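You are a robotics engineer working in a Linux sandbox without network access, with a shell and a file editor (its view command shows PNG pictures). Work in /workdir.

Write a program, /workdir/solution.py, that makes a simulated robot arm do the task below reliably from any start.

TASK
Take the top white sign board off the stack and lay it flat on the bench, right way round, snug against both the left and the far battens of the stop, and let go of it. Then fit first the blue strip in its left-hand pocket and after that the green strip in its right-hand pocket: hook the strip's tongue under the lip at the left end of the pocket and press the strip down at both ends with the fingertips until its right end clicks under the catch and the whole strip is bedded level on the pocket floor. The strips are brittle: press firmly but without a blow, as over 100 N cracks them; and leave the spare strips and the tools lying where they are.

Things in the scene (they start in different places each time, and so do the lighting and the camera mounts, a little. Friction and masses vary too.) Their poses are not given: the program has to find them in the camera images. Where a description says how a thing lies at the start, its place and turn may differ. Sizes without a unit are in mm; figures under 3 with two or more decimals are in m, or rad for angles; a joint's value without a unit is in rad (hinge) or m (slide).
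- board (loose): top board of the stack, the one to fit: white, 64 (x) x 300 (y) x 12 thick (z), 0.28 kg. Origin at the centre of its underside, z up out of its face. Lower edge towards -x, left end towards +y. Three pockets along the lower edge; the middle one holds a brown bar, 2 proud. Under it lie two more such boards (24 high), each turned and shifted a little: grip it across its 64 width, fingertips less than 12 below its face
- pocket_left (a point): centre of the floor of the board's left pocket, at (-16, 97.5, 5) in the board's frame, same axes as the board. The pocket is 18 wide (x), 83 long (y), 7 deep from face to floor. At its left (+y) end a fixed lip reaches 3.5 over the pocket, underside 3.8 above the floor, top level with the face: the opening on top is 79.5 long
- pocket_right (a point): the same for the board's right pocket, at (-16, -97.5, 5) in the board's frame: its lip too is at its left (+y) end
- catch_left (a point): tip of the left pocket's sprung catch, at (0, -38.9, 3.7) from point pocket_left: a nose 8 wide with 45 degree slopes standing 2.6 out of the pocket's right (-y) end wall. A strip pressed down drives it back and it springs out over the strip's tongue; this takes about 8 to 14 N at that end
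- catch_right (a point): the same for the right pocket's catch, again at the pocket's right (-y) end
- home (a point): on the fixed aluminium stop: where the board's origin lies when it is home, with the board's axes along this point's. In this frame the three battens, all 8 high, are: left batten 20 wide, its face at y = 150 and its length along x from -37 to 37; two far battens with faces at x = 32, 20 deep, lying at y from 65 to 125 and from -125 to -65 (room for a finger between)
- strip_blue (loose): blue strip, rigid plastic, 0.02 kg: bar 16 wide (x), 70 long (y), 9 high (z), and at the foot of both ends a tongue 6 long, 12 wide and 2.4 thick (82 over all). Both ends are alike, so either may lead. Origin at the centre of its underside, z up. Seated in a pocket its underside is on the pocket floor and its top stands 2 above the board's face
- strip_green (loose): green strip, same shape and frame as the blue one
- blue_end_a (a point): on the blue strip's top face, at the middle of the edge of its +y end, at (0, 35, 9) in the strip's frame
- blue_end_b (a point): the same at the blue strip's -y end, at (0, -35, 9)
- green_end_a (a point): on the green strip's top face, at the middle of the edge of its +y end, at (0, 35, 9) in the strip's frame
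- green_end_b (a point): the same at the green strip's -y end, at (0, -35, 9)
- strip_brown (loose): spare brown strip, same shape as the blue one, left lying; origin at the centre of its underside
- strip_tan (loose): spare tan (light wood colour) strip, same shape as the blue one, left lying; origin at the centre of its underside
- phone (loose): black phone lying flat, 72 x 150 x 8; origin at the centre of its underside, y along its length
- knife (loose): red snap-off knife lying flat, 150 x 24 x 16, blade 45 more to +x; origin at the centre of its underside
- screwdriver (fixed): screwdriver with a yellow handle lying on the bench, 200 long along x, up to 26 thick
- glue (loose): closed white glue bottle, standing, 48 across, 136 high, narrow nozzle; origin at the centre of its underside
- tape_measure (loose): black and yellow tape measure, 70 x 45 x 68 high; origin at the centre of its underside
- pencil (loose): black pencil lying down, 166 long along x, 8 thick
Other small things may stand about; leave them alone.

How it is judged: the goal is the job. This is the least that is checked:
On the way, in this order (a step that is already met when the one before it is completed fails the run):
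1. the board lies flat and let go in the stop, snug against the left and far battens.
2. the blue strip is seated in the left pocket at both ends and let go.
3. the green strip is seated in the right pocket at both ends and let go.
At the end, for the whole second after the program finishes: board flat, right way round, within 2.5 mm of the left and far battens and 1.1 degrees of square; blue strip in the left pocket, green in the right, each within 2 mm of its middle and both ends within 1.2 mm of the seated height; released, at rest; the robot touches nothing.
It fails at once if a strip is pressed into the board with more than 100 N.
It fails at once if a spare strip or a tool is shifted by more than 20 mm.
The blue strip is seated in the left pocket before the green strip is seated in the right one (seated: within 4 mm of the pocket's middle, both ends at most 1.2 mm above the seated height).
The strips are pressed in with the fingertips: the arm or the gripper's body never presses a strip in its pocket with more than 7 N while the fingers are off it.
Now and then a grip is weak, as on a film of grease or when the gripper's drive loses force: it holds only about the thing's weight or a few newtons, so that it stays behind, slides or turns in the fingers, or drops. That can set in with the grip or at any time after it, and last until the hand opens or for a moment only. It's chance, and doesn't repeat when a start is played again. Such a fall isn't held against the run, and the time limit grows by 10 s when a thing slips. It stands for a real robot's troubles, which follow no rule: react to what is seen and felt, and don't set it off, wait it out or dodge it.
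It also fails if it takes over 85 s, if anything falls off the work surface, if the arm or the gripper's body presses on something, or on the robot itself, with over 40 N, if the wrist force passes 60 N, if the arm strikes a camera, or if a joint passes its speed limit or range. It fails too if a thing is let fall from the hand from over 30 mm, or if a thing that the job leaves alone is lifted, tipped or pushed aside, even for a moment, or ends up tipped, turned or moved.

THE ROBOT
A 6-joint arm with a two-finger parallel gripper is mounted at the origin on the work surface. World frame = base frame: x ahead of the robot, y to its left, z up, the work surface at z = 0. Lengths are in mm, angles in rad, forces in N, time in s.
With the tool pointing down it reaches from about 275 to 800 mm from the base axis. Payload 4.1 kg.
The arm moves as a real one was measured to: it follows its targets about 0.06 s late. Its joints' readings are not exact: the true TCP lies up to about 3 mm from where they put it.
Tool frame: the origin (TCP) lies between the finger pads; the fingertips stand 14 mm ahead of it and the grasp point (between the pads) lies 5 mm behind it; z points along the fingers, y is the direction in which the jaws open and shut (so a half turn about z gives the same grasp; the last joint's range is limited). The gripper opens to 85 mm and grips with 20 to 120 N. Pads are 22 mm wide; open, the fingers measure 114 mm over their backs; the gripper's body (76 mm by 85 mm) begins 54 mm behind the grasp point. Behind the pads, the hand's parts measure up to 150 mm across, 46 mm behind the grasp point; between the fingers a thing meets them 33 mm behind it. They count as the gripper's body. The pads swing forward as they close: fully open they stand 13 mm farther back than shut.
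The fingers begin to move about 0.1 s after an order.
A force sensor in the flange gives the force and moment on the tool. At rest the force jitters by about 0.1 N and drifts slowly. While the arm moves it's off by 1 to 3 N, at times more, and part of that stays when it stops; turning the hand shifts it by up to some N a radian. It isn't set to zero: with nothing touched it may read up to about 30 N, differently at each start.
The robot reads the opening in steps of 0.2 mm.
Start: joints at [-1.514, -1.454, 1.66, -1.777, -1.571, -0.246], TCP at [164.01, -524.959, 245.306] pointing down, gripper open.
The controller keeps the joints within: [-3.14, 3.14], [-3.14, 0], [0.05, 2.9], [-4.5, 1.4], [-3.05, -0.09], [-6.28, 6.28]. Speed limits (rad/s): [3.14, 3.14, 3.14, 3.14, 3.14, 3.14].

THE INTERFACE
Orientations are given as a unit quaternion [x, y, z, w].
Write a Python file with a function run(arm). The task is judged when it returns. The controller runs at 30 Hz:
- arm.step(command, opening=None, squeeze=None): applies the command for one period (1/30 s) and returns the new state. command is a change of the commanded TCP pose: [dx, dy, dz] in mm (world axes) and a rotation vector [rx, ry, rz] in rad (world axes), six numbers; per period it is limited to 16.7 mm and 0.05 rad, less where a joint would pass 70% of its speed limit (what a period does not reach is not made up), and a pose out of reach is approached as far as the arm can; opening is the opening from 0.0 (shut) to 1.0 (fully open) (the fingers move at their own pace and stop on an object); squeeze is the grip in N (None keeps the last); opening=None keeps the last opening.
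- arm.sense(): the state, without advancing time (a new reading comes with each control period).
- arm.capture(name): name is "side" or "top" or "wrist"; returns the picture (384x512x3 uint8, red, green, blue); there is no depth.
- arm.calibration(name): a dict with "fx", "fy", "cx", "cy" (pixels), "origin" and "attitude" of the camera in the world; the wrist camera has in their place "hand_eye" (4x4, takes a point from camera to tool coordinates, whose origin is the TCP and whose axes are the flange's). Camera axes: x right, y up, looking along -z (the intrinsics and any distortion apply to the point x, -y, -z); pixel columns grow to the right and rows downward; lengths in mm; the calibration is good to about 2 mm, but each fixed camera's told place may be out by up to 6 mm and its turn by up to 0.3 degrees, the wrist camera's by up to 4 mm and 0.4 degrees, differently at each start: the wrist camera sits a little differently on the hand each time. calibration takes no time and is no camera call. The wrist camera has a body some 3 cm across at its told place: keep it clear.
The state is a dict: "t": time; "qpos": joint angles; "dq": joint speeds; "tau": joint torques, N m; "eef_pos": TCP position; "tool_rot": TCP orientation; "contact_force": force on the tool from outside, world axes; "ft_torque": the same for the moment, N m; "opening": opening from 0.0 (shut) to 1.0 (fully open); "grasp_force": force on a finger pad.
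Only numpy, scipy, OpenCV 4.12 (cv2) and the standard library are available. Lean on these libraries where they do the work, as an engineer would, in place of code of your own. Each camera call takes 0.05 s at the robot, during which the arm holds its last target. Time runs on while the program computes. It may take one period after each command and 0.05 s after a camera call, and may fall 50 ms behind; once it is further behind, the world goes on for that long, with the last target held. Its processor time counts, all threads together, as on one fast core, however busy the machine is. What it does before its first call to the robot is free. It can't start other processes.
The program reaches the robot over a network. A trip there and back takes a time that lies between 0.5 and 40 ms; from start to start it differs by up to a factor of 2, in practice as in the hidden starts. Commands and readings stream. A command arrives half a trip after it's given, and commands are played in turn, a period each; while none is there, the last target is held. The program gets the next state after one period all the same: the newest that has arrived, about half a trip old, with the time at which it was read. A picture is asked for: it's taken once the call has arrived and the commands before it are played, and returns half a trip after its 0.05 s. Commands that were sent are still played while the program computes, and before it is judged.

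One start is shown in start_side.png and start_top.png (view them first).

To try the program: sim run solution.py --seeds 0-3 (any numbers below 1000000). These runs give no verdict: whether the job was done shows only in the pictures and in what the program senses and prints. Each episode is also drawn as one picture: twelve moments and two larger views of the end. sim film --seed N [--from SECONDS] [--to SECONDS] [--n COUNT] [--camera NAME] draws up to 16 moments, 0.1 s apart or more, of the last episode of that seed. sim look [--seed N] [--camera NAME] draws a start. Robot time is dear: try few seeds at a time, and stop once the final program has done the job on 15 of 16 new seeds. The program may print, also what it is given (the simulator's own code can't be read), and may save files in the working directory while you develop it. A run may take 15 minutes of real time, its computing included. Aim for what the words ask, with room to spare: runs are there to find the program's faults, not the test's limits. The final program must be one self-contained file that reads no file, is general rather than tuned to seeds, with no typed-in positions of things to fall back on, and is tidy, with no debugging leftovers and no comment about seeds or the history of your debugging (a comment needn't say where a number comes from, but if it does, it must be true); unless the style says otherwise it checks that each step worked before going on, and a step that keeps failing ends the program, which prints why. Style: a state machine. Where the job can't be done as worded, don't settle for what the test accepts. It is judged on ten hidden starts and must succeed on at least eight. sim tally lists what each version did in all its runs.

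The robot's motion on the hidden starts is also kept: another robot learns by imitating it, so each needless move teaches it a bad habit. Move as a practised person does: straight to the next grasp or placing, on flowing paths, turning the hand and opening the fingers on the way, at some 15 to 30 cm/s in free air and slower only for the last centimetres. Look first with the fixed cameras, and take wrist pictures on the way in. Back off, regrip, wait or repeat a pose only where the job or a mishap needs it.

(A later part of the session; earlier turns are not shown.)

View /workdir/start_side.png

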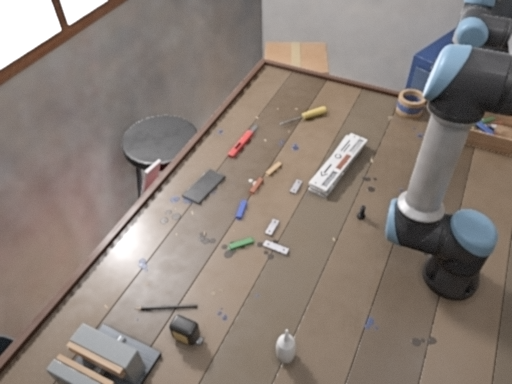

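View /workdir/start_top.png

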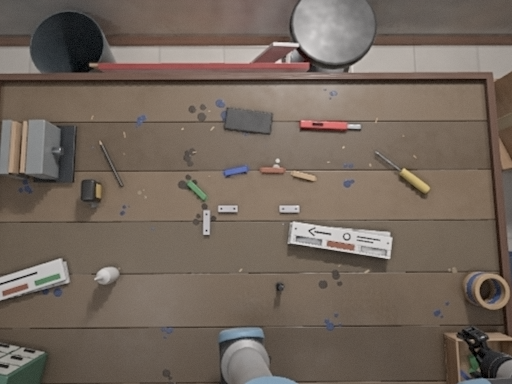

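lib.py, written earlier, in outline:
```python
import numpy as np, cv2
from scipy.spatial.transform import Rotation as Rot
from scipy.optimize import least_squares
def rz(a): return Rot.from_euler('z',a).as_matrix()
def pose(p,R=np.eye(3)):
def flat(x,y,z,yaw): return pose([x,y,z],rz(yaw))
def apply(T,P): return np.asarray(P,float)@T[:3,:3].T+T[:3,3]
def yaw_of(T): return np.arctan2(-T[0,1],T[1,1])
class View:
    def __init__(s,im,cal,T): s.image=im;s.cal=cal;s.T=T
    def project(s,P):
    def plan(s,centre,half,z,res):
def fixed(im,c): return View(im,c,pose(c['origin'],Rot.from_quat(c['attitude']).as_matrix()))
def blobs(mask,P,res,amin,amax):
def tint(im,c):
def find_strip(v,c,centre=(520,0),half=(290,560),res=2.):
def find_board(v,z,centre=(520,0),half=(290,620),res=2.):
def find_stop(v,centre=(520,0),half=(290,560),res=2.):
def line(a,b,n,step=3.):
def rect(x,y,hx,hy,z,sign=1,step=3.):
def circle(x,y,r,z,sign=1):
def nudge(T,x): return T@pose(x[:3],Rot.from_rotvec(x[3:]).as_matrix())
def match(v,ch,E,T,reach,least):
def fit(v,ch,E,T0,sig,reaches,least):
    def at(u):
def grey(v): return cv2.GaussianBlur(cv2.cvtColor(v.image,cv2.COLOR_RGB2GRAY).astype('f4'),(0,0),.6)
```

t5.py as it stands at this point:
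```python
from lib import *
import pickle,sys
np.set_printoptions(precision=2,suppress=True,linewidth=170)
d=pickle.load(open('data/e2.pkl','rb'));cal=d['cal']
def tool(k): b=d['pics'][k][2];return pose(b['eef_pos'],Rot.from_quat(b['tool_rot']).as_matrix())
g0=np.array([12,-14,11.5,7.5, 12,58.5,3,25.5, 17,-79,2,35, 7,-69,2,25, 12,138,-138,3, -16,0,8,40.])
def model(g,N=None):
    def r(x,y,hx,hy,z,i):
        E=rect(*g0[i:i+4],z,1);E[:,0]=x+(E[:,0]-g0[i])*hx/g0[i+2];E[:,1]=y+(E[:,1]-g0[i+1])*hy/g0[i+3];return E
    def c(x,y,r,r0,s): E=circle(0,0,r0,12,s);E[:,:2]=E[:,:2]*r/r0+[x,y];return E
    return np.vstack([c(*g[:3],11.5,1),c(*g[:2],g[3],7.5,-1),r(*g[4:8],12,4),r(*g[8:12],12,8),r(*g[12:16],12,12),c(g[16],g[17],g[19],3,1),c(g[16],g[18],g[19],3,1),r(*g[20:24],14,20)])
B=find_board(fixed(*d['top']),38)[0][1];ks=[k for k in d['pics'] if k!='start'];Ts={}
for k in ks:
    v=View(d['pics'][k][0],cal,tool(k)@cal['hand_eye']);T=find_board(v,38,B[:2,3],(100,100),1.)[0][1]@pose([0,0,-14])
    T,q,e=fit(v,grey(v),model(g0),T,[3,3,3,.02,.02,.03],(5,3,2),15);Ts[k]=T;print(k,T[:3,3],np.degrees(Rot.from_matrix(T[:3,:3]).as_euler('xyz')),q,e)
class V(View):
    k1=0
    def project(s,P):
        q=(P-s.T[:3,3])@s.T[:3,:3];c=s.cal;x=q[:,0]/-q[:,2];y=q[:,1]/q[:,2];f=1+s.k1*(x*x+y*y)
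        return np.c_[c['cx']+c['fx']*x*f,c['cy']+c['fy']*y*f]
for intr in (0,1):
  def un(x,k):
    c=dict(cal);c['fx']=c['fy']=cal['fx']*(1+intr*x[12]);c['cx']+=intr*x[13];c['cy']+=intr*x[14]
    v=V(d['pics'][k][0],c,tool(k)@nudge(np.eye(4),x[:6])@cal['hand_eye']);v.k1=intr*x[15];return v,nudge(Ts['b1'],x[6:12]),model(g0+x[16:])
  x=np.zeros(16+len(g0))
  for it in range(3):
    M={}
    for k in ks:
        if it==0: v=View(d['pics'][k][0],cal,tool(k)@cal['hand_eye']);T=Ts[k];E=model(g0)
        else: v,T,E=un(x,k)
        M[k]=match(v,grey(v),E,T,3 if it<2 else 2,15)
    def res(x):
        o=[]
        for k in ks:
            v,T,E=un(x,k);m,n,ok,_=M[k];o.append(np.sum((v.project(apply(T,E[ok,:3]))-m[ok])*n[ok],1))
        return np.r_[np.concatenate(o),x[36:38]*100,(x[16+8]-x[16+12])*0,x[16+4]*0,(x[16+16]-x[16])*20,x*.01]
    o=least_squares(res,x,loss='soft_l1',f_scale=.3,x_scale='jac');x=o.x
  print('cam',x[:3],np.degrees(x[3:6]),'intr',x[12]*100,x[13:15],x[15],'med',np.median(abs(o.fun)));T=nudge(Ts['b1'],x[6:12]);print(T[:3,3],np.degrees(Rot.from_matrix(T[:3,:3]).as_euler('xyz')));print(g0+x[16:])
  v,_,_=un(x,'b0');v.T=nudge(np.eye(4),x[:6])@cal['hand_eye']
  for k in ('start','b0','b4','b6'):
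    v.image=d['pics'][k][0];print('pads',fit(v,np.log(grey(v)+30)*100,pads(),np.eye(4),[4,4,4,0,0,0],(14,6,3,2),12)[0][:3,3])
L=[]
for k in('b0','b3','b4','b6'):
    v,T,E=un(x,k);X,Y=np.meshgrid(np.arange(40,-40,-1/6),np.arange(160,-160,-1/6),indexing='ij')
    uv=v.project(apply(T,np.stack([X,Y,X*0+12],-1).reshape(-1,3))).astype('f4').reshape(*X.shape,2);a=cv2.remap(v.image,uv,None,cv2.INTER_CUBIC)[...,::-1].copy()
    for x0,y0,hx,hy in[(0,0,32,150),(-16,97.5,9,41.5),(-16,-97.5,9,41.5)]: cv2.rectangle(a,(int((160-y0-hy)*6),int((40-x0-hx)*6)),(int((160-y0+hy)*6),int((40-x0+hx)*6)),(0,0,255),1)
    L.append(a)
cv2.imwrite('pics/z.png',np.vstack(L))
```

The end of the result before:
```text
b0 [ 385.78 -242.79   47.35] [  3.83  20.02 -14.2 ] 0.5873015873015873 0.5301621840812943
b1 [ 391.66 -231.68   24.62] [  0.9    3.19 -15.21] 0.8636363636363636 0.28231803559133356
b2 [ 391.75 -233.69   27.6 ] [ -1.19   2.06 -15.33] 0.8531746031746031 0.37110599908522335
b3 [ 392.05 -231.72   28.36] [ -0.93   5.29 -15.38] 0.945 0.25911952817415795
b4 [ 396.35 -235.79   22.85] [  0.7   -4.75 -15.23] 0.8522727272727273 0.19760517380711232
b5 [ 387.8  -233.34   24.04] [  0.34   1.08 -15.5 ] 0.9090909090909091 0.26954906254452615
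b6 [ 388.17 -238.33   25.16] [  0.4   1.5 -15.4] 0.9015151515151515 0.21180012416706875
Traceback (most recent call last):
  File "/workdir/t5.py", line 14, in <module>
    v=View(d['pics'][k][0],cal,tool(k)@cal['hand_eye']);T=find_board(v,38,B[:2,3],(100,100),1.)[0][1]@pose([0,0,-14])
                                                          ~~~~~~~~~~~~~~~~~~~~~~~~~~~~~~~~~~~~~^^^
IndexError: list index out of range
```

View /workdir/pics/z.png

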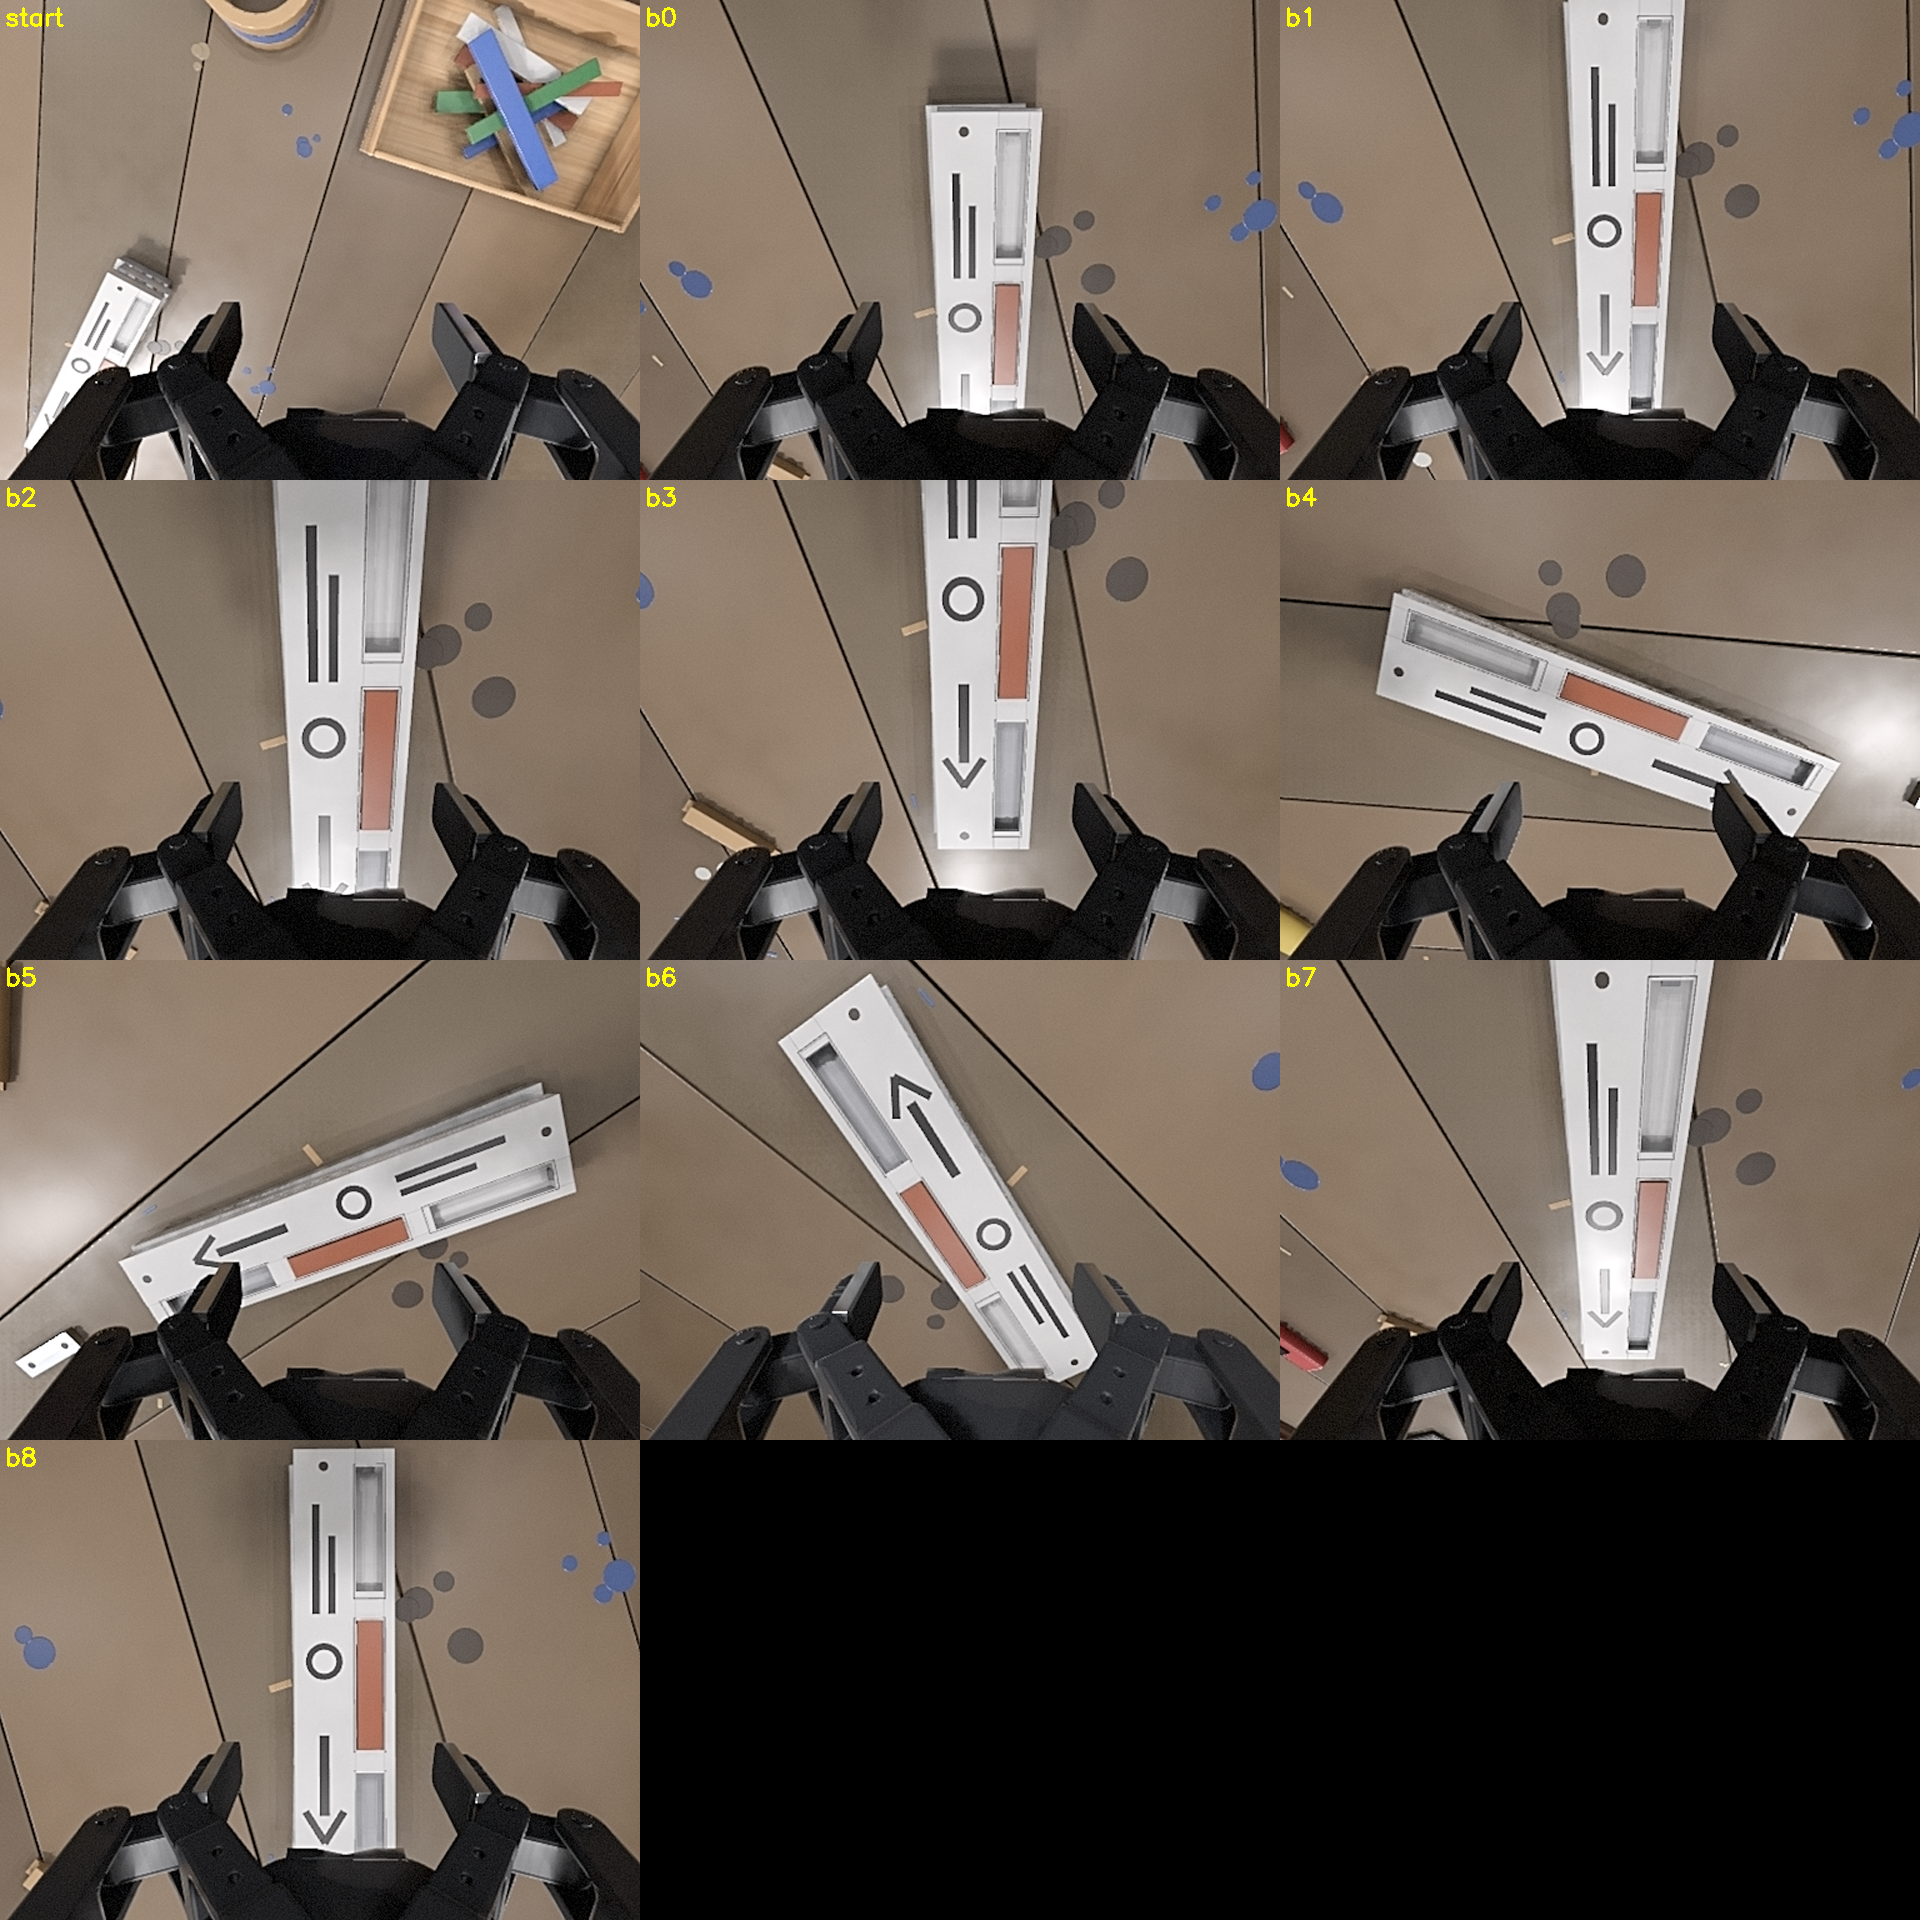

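```bash
cd /workdir; cat >> lib.py <<'E'
def seek(v,ch,E,T,span,turn,cap,step=1.5):
    E=E[::max(1,len(E)//70)];g=np.arange(-span,span+.1,step);D=np.stack(np.meshgrid(g,g,[0]),-1).reshape(-1,1,3);best=(-1e9,T)
    for a in np.linspace(-turn,turn,2*round(turn/.017)+1):
        U=T@flat(0,0,0,a);s=[cv2.remap(ch,v.project(apply(U,D+E[:,:3]+k*E[:,6:])).astype('f4'),None,cv2.INTER_LINEAR,borderMode=cv2.BORDER_REPLICATE) for k in(1.5,-1.5)]
        sc=np.clip(s[0]-s[1],-cap,cap).mean(1);i=sc.argmax()
        if sc[i]>best[0]: best=(sc[i],U@pose(D[i,0]))
    return best[1]
E
sed -i 's/T=find_board(v,38,B\[:2,3\].*$/T=seek(v,grey(v),model(g0),B@pose([0,0,-14]),15,.05,60)/; s/\[3,3,3,.02,.02,.03\],(5,3,2)/[3,3,3,.002,.002,.03],(4,3,2)/' t5.py; python3 t5.py
```

View /workdir/pics/z.png

```text
b0 [ 392.02 -231.22   23.52] [  1.72  -0.02 -15.27] 0.7896825396825397 0.31486701689808283
b1 [ 391.66 -231.68   24.6 ] [  0.86   3.18 -15.22] 0.8636363636363636 0.2876361126664859
b2 [ 391.85 -233.71   27.66] [ -0.94   1.53 -15.32] 0.8744939271255061 0.3587218732477454
b3 [ 392.04 -231.71   28.3 ] [ -0.89   5.33 -15.38] 0.945 0.25709386066863016
b4 [ 396.33 -235.79   22.88] [  0.69  -4.69 -15.23] 0.8522727272727273 0.19095239373457165
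b5 [ 387.9  -233.37   23.96] [  0.32   0.56 -15.51] 0.9015151515151515 0.266116013803176
b6 [ 388.46 -238.41   24.85] [  0.38   0.05 -15.41] 0.8825757575757576 0.23193264405464914
b7 [ 392.33 -231.37   24.88] [  0.34   1.3  -15.28] 0.8484848484848485 0.5362445155311237
b8 [ 392.57 -231.73   27.78] [  2.36   0.03 -15.46] 0.8884615384615384 0.27407691443613635
cam [ 4.3   0.44 -1.56] [0.29 0.07 0.48] intr 7.940900968999904e-16 [ 0. -0.] 3.4462155565692898e-18 med 0.13503239743884032
[ 391.05 -234.95   24.15] [  0.02  -2.43 -15.82]
[  12.97  -14.96   11.63    7.67   12.96   57.74    3.28   25.62   18.    -79.93    2.34   34.71    8.01  -69.94    2.22   24.65   12.98  138.54 -138.79    2.95  -16.
    0.      8.96   41.21]
pads [-1.14 -0.08 -2.53]
pads [-1.15  0.1  -2.42]
pads [-2.04  0.09 -2.45]
pads [-2.03  0.04 -2.31]
cam [ 4.39  0.89 -1.94] [0.18 0.05 0.44] intr 0.2586837498270376 [0.74 0.07] -0.0017599105031799963 med 0.13532377368737442
[ 391.06 -234.95   24.09] [  0.02  -2.42 -15.81]
[  12.97  -14.95   11.63    7.67   12.96   57.72    3.28   25.61   17.99  -79.92    2.34   34.72    8.    -69.93    2.22   24.65   12.97  138.52 -138.82    2.95  -16.
    0.      8.95   41.21]
pads [-1.09 -0.01 -2.58]
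pads [-1.08  0.17 -2.47]
pads [-2.02  0.16 -2.5 ]
pads [-2.    0.11 -2.37]
```

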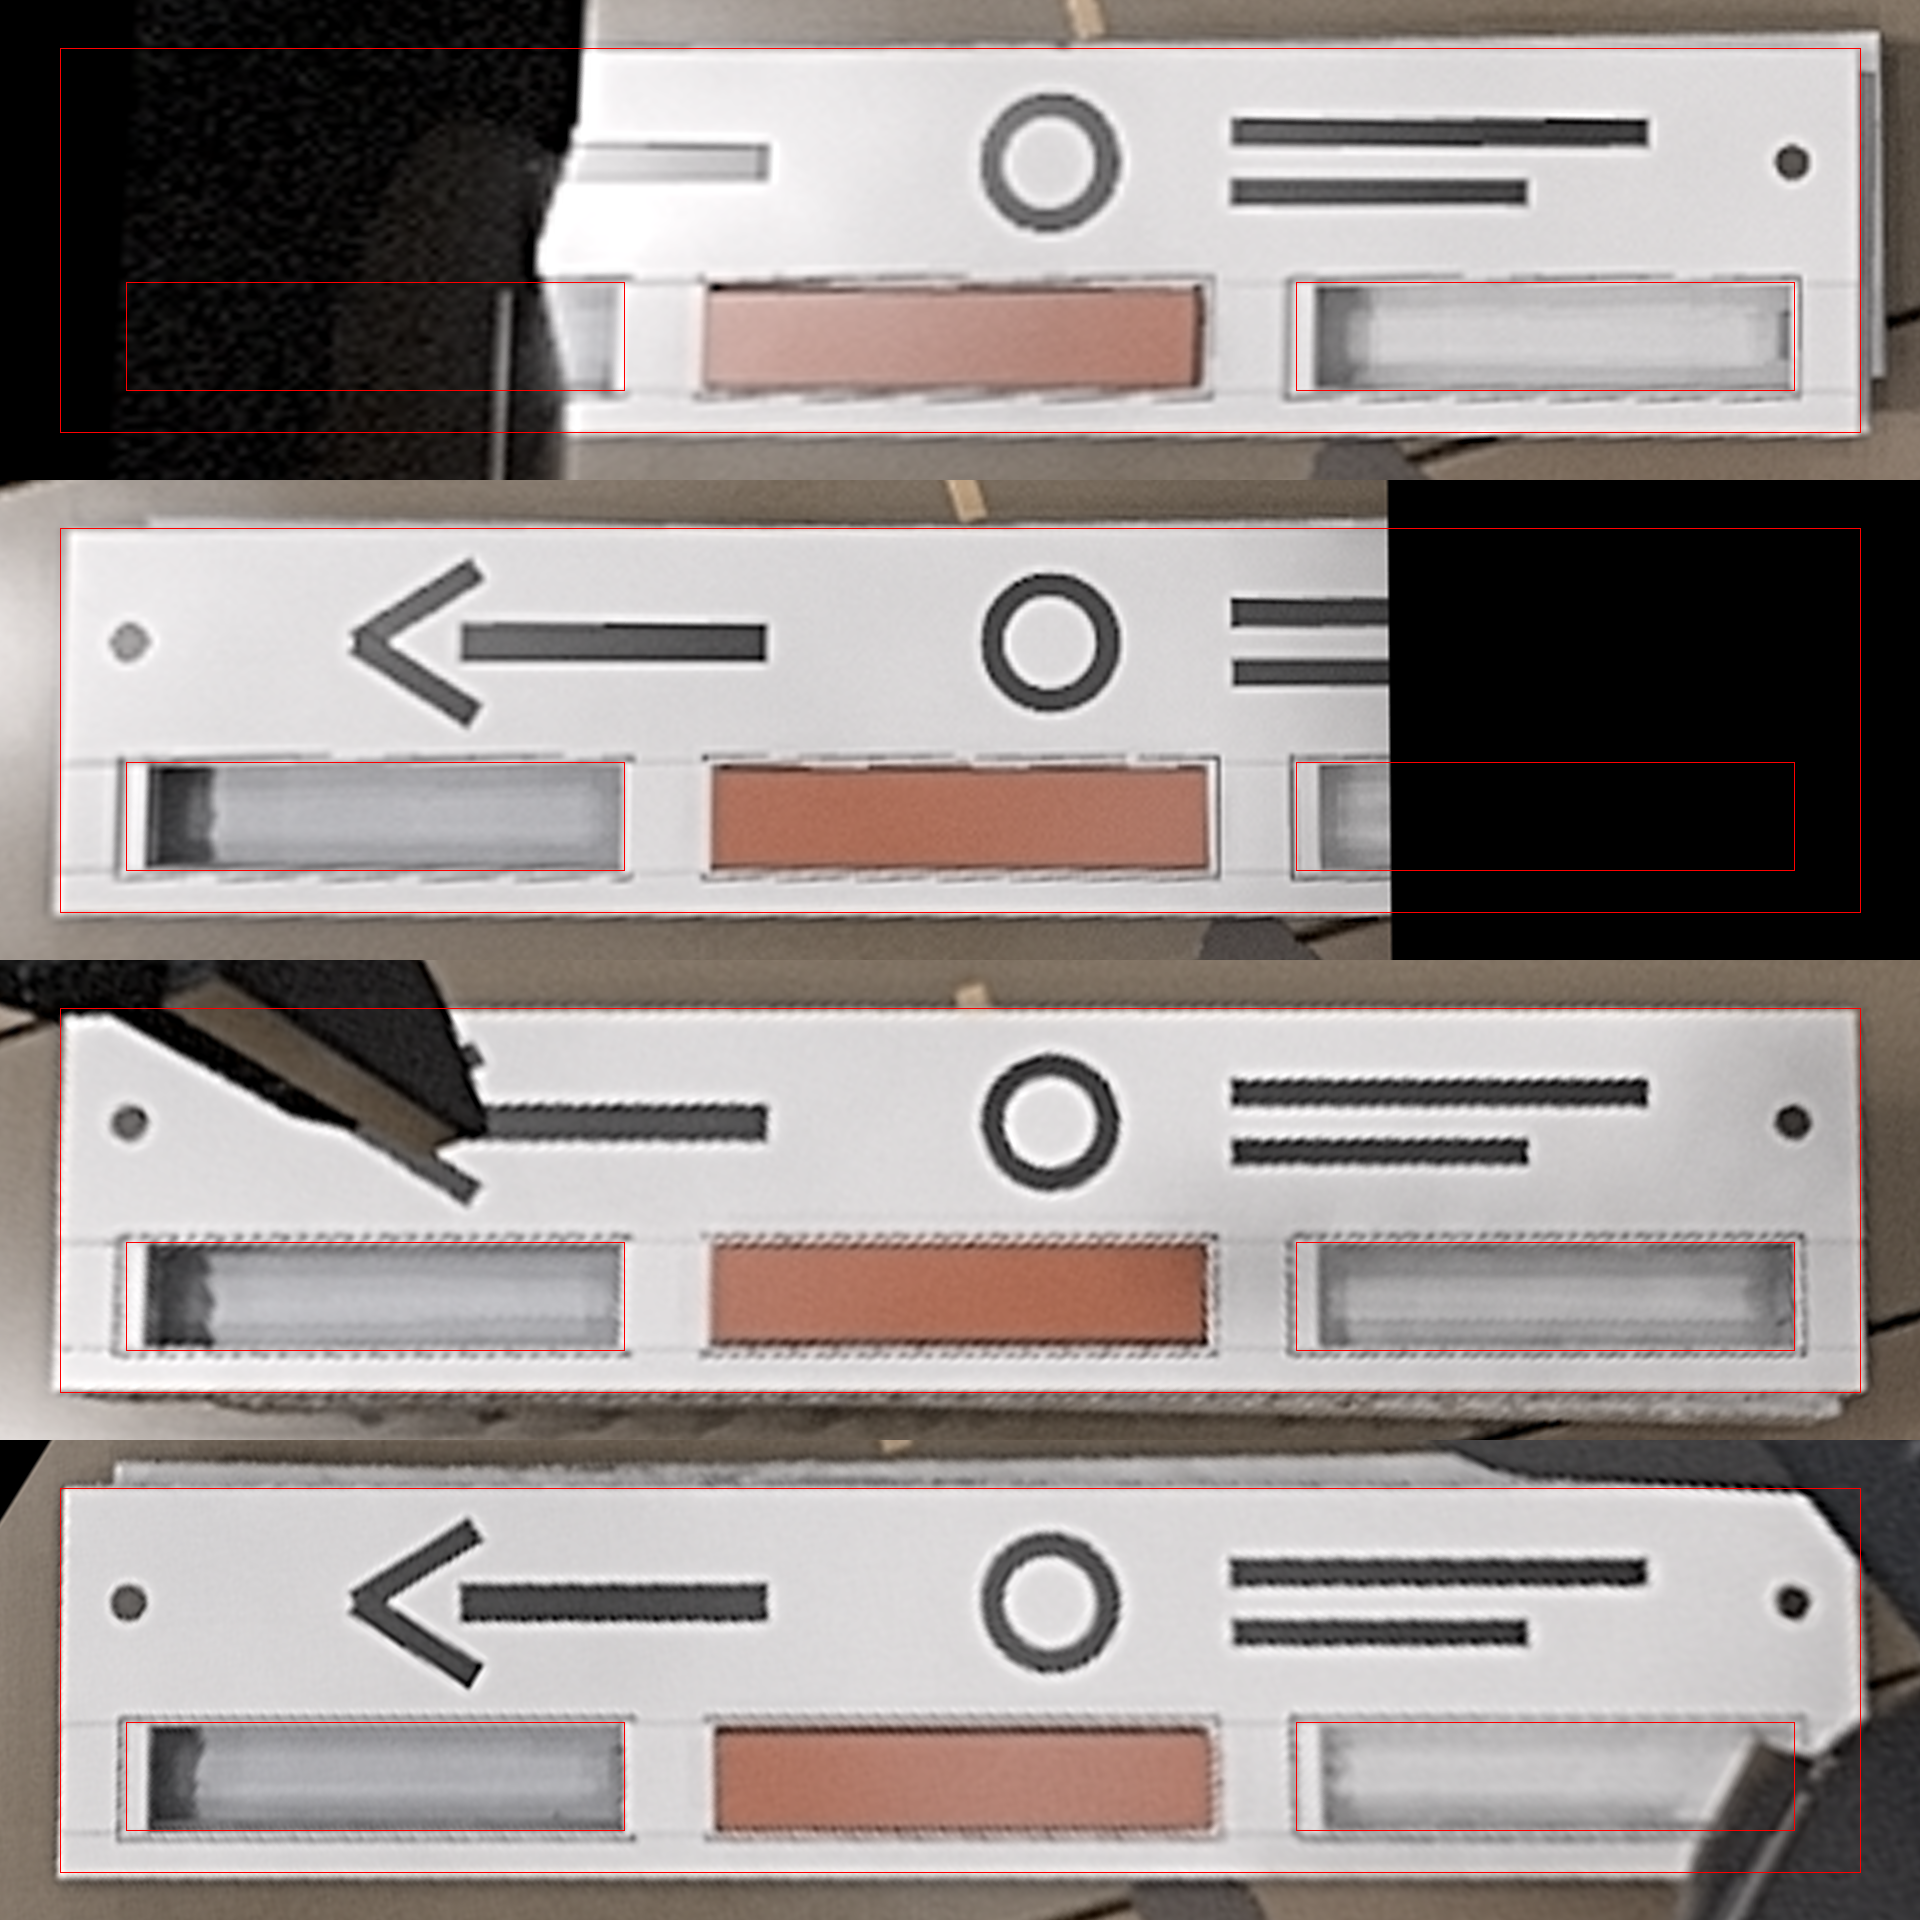

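```bash
cd /workdir; sed -e 's/for intr in (0,1)/for intr in (0,)/; s/nudge(Ts\[.b1.\],x\[6:12\])/nudge(flat(*Ts["b1"][:3,3],yaw_of(Ts["b1"])),x[6:12]*[1,1,1,0,0,1])/g; s/8,40\.\])/8,40.,14])/; s/r(\*g\[20:24\],14,20)/r(*g[20:24],g[24],20)/' t5.py > t6.py; cat >> t6.py <<'E'
v.T=nudge(np.eye(4),x[:6])@cal['hand_eye']
for k in ('start','b0','b4','b6'):
    v.image=d['pics'][k][0];E=pads(43.3,1);ch=np.log(grey(v)+30)*100;m,n,ok,_=match(v,ch,E,np.eye(4),4,12);e=np.sum((m-v.project(E[:,:3]))*n,1)
    print(k);print(e.reshape(2,-1).round(1))
E
python3 t6.py
```

```text
b0 [ 392.02 -231.22   23.52] [  1.72  -0.02 -15.27] 0.7896825396825397 0.31486701689808283
b1 [ 391.66 -231.68   24.6 ] [  0.86   3.18 -15.22] 0.8636363636363636 0.2876361126664859
b2 [ 391.85 -233.71   27.66] [ -0.94   1.53 -15.32] 0.8744939271255061 0.3587218732477454
b3 [ 392.04 -231.71   28.3 ] [ -0.89   5.33 -15.38] 0.945 0.25709386066863016
b4 [ 396.33 -235.79   22.88] [  0.69  -4.69 -15.23] 0.8522727272727273 0.19095239373457165
b5 [ 387.9  -233.37   23.96] [  0.32   0.56 -15.51] 0.9015151515151515 0.266116013803176
b6 [ 388.46 -238.41   24.85] [  0.38   0.05 -15.41] 0.8825757575757576 0.23193264405464914
b7 [ 392.33 -231.37   24.88] [  0.34   1.3  -15.28] 0.8484848484848485 0.5362445155311237
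b8 [ 392.57 -231.73   27.78] [  2.36   0.03 -15.46] 0.8884615384615384 0.27407691443613635
cam [ 4.28  0.45 -1.51] [0.29 0.07 0.49] intr 1.0031854713290734e-16 [-0. -0.] -1.494874964476174e-18 med 0.11975205850132653
[ 390.48 -234.68   24.75] [  0.     0.   -15.82]
[  13.09  -15.07   11.62    7.66   13.07   57.61    3.27   25.61   18.1   -80.03    2.35   34.72    8.13  -70.01    2.21   24.63   13.09  138.4  -138.84    2.95  -16.
    0.      8.9    41.28   12.26]
pads [-1.16 -0.08 -2.48]
pads [-1.17  0.1  -2.37]
pads [-2.06  0.09 -2.4 ]
pads [-2.05  0.04 -2.27]
start
[[-3.4 -0.  -0.1  0.3  0.5  0.3  0.2  0.2  0.1  0.1  0.2  0.3  0.1 -0.  -0.1 -0.  -0.2 -0.1 -0.2 -0.6 -4.3 -4.2 -4.1 -4.2 -4.1 -4.  -4.  -4.  -4.  -4.  -3.9 -3.9 -3.8
   0.  -0.   0.1  0.3  0.1  0.   0.4  0.2  0.2  0.2]
 [ 4.5 -1.8 -3.2 -0.4  0.1 -0.  -0.1  0.   0.1  0.3  0.1  0.1 -0.   0.3  0.2  0.3  0.2  0.1  0.1 -0.1 -4.5 -4.5 -4.5 -4.5 -4.5 -4.5 -4.5 -4.5 -4.5 -4.5 -4.5 -4.5 -4.5
   0.6  0.9  0.9  0.7  0.7  0.7  0.7  0.7  0.7  0.7]]
b0
[[-2.7  0.1  0.2  0.7  0.7  0.6  0.4  0.5  0.5  0.5  0.6  0.7  0.5  0.4  0.3  0.3  0.3  0.4  0.3 -0.2 -4.1 -4.1 -4.1 -4.2 -4.5 -4.1 -3.9 -3.8 -3.8 -3.8 -3.8 -3.7 -3.7
   0.2  0.1  0.3  0.4  0.3  1.2 -0.1  0.4  0.4  0.4]
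 [ 0.2 -2.1 -1.  -0.6 -0.1 -0.2 -0.3 -0.2 -0.1  0.1 -0.1 -0.1 -0.2 -0.  -0.2  0.  -0.  -0.1 -0.2 -0.4 -4.5 -4.5 -4.5 -4.5 -4.5 -4.5  2.7  1.8  0.3  0.1  0.5 -4.5 -4.5
   0.2  0.7  0.8  0.9  1.   1.   1.   1.1  1.1  1. ]]
b4
[[-2.7 -0.2  0.1  0.5  0.6  0.7  0.6  0.5  0.4  0.3  0.5  0.6  0.4  0.5  0.4  0.4  0.3 -0.  -0.5 -1.  -4.  -4.1 -4.2 -4.3 -4.5 -4.3 -3.5 -3.6 -4.  -4.1 -4.  -4.2 -4.5
   0.3  0.2  0.2  0.3  0.1  0.5  0.   0.5  0.3  0.3]
 [-1.3  4.  -0.7 -0.4  0.2 -0.2 -0.4 -0.4 -0.4  0.   0.4  2.3 -0.4 -0.3 -0.2 -0.  -0.  -0.  -0.1 -0.2 -4.5 -4.5 -4.5 -4.5 -4.5 -4.5  3.6  3.6  3.6  4.   4.5  4.5  4.5
   0.4  0.9  0.9  1.8  1.3  1.2  1.3  1.2  1.2  1.2]]
b6
[[-2.4  0.3  0.3  0.4  0.6  0.4  0.3  0.4  0.3  0.5  0.6  0.5  0.6  0.4  0.4  0.3  0.3  0.4  0.2 -0.1 -4.2 -4.1 -4.1 -4.5 -4.5 -0.  -0.  -0.1 -0.1  0.1  3.4  3.2  3.1
   0.2  0.2  0.3  0.4  0.3  0.2  0.5  0.5  0.5  0.4]
 [-3.9 -1.5 -0.8 -0.4  0.1  0.1 -0.1  0.   0.2  0.3  0.2  0.  -0.   4.5  4.   2.7  1.4  0.5 -0.  -0.2 -4.5 -4.5 -4.5 -4.5 -4.5 -4.5 -4.5 -4.5 -4.5 -4.5 -4.5 -4.5 -4.5
   0.4  0.9  1.4  1.9  1.7  1.5  1.7  1.7  1.5  1.4]]
```

```bash
cd /workdir; cat > t7.py <<'E'
from lib import *
import pickle
np.set_printoptions(precision=2,suppress=True,linewidth=170)
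d=pickle.load(open('data/e1.pkl','rb'));cal=d['cal']
def pads():
    h,z=43.3,1
    return np.vstack([e for s in(-1,1) for e in(line((7,s*h,z),(-10,s*h,z),(0,-s,0),1.),line((8.7,s*(h+.7),z),(8.7,s*(h+5.5),z),(1,0,0),.5),line((-11.3,s*h,z-2),(-11.3,s*h,z-18),(0,-s,0),2))])
for k in('start','b0','b2','s1','s2'):
    v=View(d['pics'][k][0],cal,cal['hand_eye']);T,q,e=fit(v,np.log(grey(v)+30)*100,pads(),np.eye(4),[4,4,4,0,0,0],(14,6,3,2),12);print(T[:3,3],q,e)
he=inv(T)@cal['hand_eye'];S=find_stop(fixed(*d['top']))[0][1];L=[]
for k in('s1','o0.75'):
    im,a,b,q=d['pics'][k];v=View(im,cal,pose(b['eef_pos'],Rot.from_quat(b['tool_rot']).as_matrix())@he)
    E=rect(42,-95,10,30,8,-1);T=seek(v,grey(v),E,S,14,0,40);T,q,e=fit(v,grey(v),E,T,[3,3,3,0,0,.02],(4,2),12);print(inv(S)@T,q,e)
    X,Y=np.meshgrid(np.arange(62,22,-.1),np.arange(-55,-135,-.1),indexing='ij')
    a=cv2.remap(im,v.project(apply(T,np.stack([X,Y,X*0+8],-1))).astype('f4'),None,cv2.INTER_CUBIC);L.append(a[...,::-1])
    m=a[130:270,120:680].mean(2)<150;n,_,st,c=cv2.connectedComponentsWithStats(m.astype('u1'));print([(62-(c[i,1]+130)/10,-55-(c[i,0]+120)/10,np.sqrt(st[i,4]/np.pi)/10) for i in range(1,n)])
M=[]
for k,w in(('b2',85),('o0.75',64),('o0.38',32),('o0.19',16)):
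    im=d['pics'][k][0][...,::-1].copy();v=View(im,cal,he);h=w/2;t=np.interp(w,[0,16,32,64,85],[14,14.2,13.3,7.9,1])
    parts=[[(x,y,z) for x in(-40,40) for y in(-45,45) for z in(-58,-80)]]
    for s in(-1,1):
        parts+=[[(x,s*y,z) for x in(-11,11) for y,z in((h,t),(h+8,t),(h+15,t-16),(h,t-40),(h+18,t-40))],[(x,s*y,z) for x in(-18,18) for y,z in((h+4,t-36),(h+32,t-40),(7,-70),(72,-62))]]
    for p in parts: cv2.polylines(im,[cv2.convexHull(v.project(np.array(p,float)).astype('i4'))],True,(0,255,0))
    M.append(cv2.resize(im,(800,600))[250:])
cv2.imwrite('pics/z.png',np.vstack([np.hstack(L),np.hstack(M[:2]),np.hstack(M[2:])]))
E
python3 t7.py
```

View /workdir/pics/z.png

```text
[-1.25 -0.7   4.41] 1.0 0.10896738747758392
[-1.19 -0.73  4.47] 1.0 0.14528900473537826
[-1.23 -0.7   4.57] 0.9705882352941176 0.14812441765065643
[-1.27 -0.7   4.62] 1.0 0.143354084171468
[-1.29 -0.7   4.64] 1.0 0.15289578054048594
[[ 1.   -0.03  0.   -1.26]
 [ 0.03  1.    0.    1.01]
 [ 0.    0.    1.    0.75]
 [ 0.    0.    0.    1.  ]] 1.0 0.07433306828275446
[(np.float64(42.144166415435635), np.float64(-74.91175761230028), np.float64(3.2493597715113567)), (np.float64(42.052188219809146), np.float64(-114.89183942086213), np.float64(3.110215015256244))]
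[[ 1.   -0.03  0.   -0.08]
 [ 0.03  1.    0.    0.78]
 [ 0.    0.    1.    0.1 ]
 [ 0.    0.    0.    1.  ]] 1.0 0.14037059819711817
[(np.float64(42.259121922278254), np.float64(-74.96217739543162), np.float64(3.275702407615134)), (np.float64(42.11124018838304), np.float64(-115.20207221350078), np.float64(3.184049289027061))]
```

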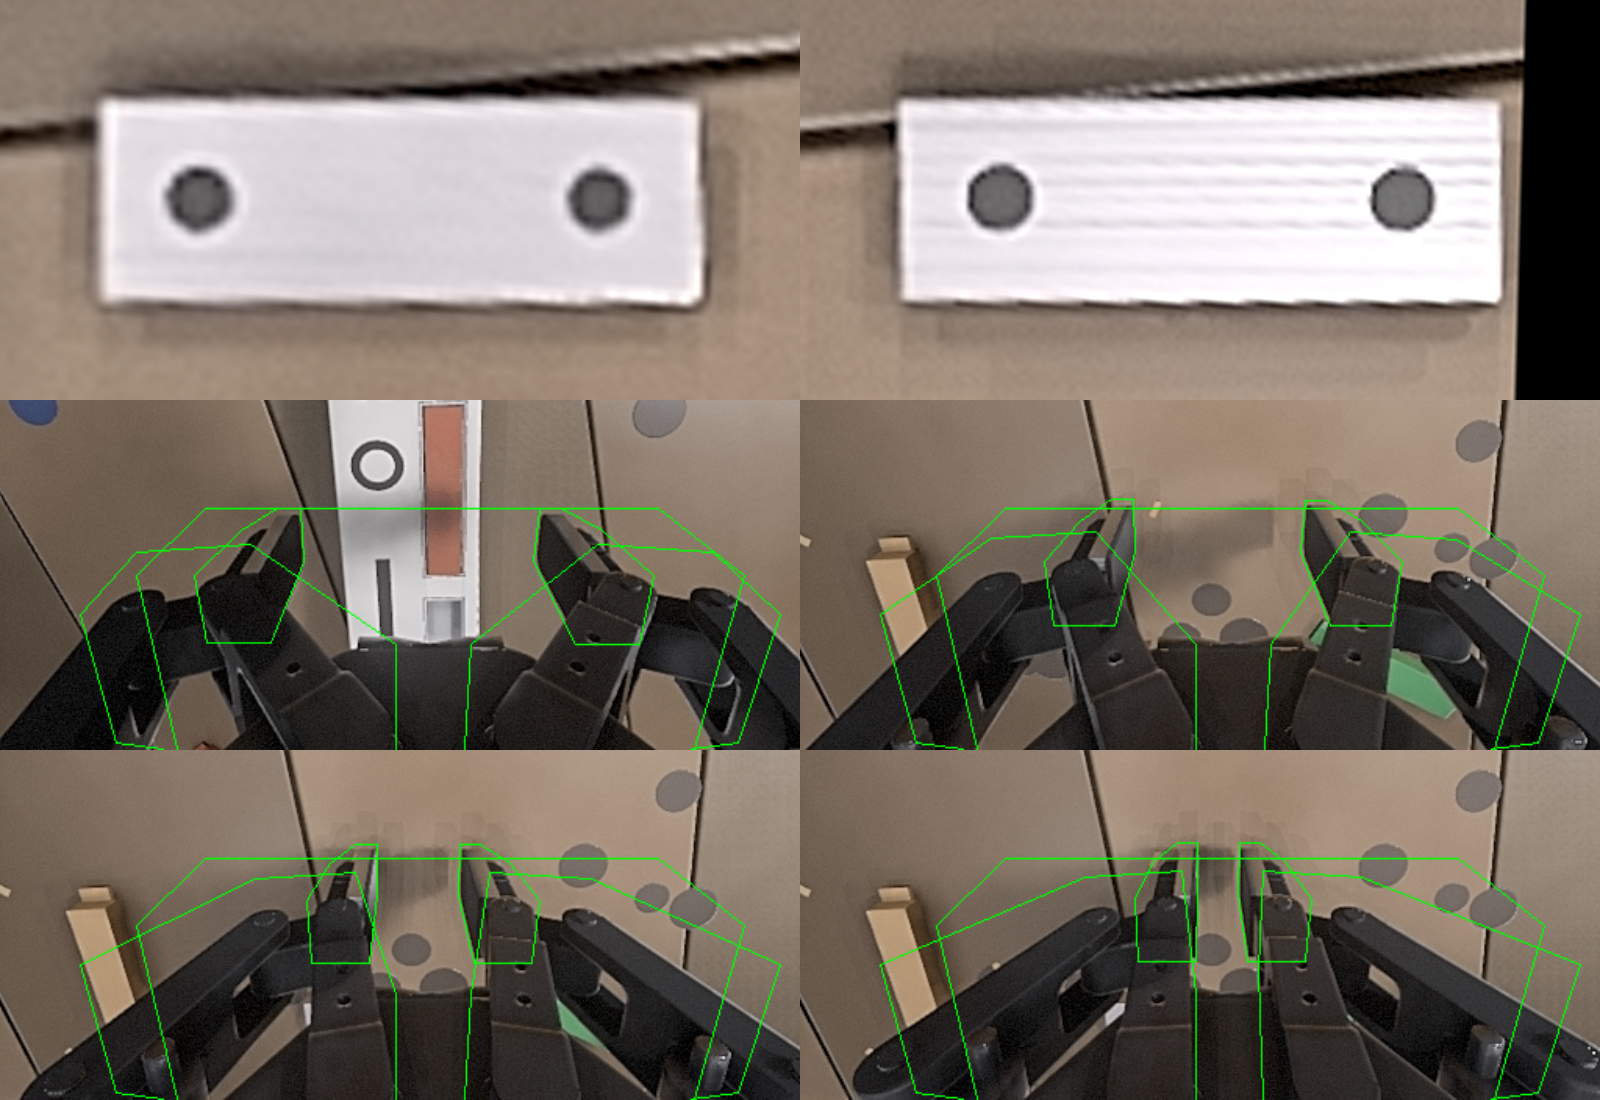

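```bash
cd /workdir; cat >> t7.py <<'E'
print('top',S[:3,3],np.degrees(yaw_of(S)))
for k,y in(('s1',-95),('o0.75',-95),('s2',95)):
    im,a,b,q=d['pics'][k];v=View(im,cal,pose(b['eef_pos'],Rot.from_quat(b['tool_rot']).as_matrix())@he)
    E=rect(0,0,10,30,8,-1);T=seek(v,grey(v),E,S@pose([42,y,0]),14,0,40);T,q,e=fit(v,grey(v),E,T,[3,3,0,0,0,.02],(4,2),12);print(k,T[:3,3],(inv(S)@T)[:3,3],np.degrees(yaw_of(T)),q,e)
v=fixed(*d['top']);X,Y=np.meshgrid(np.arange(80,-50,-.25),np.arange(200,-160,-.25),indexing='ij')
a=cv2.remap(v.image,v.project(apply(S,np.stack([X,Y,X*0+8],-1))).astype('f4'),None,cv2.INTER_CUBIC)[...,::-1].copy()
for x0,y0,hx,hy in BATTENS: cv2.rectangle(a,(int((200-y0-hy)*4),int((80-x0-hx)*4)),(int((200-y0+hy)*4),int((80-x0+hx)*4)),(0,0,255),1)
cv2.imwrite('pics/z.png',a)
E
python3 t7.py | tail -4
```

View /workdir/pics/z.png

```text
top [599.72 112.35   0.  ] -6.082990426073305
s1 [633.12  15.64   0.  ] [ 43.46 -92.63   0.  ] -4.518719180180962 1.0 0.1091272189901128
o0.75 [634.12  15.09   0.  ] [ 44.51 -93.07   0.  ] -4.494993704506184 1.0 0.1410196783354656
s2 [650.69 204.85   0.  ] [40.88 97.38  0.  ] -4.545171320895036 1.0 0.3089038002028639
```

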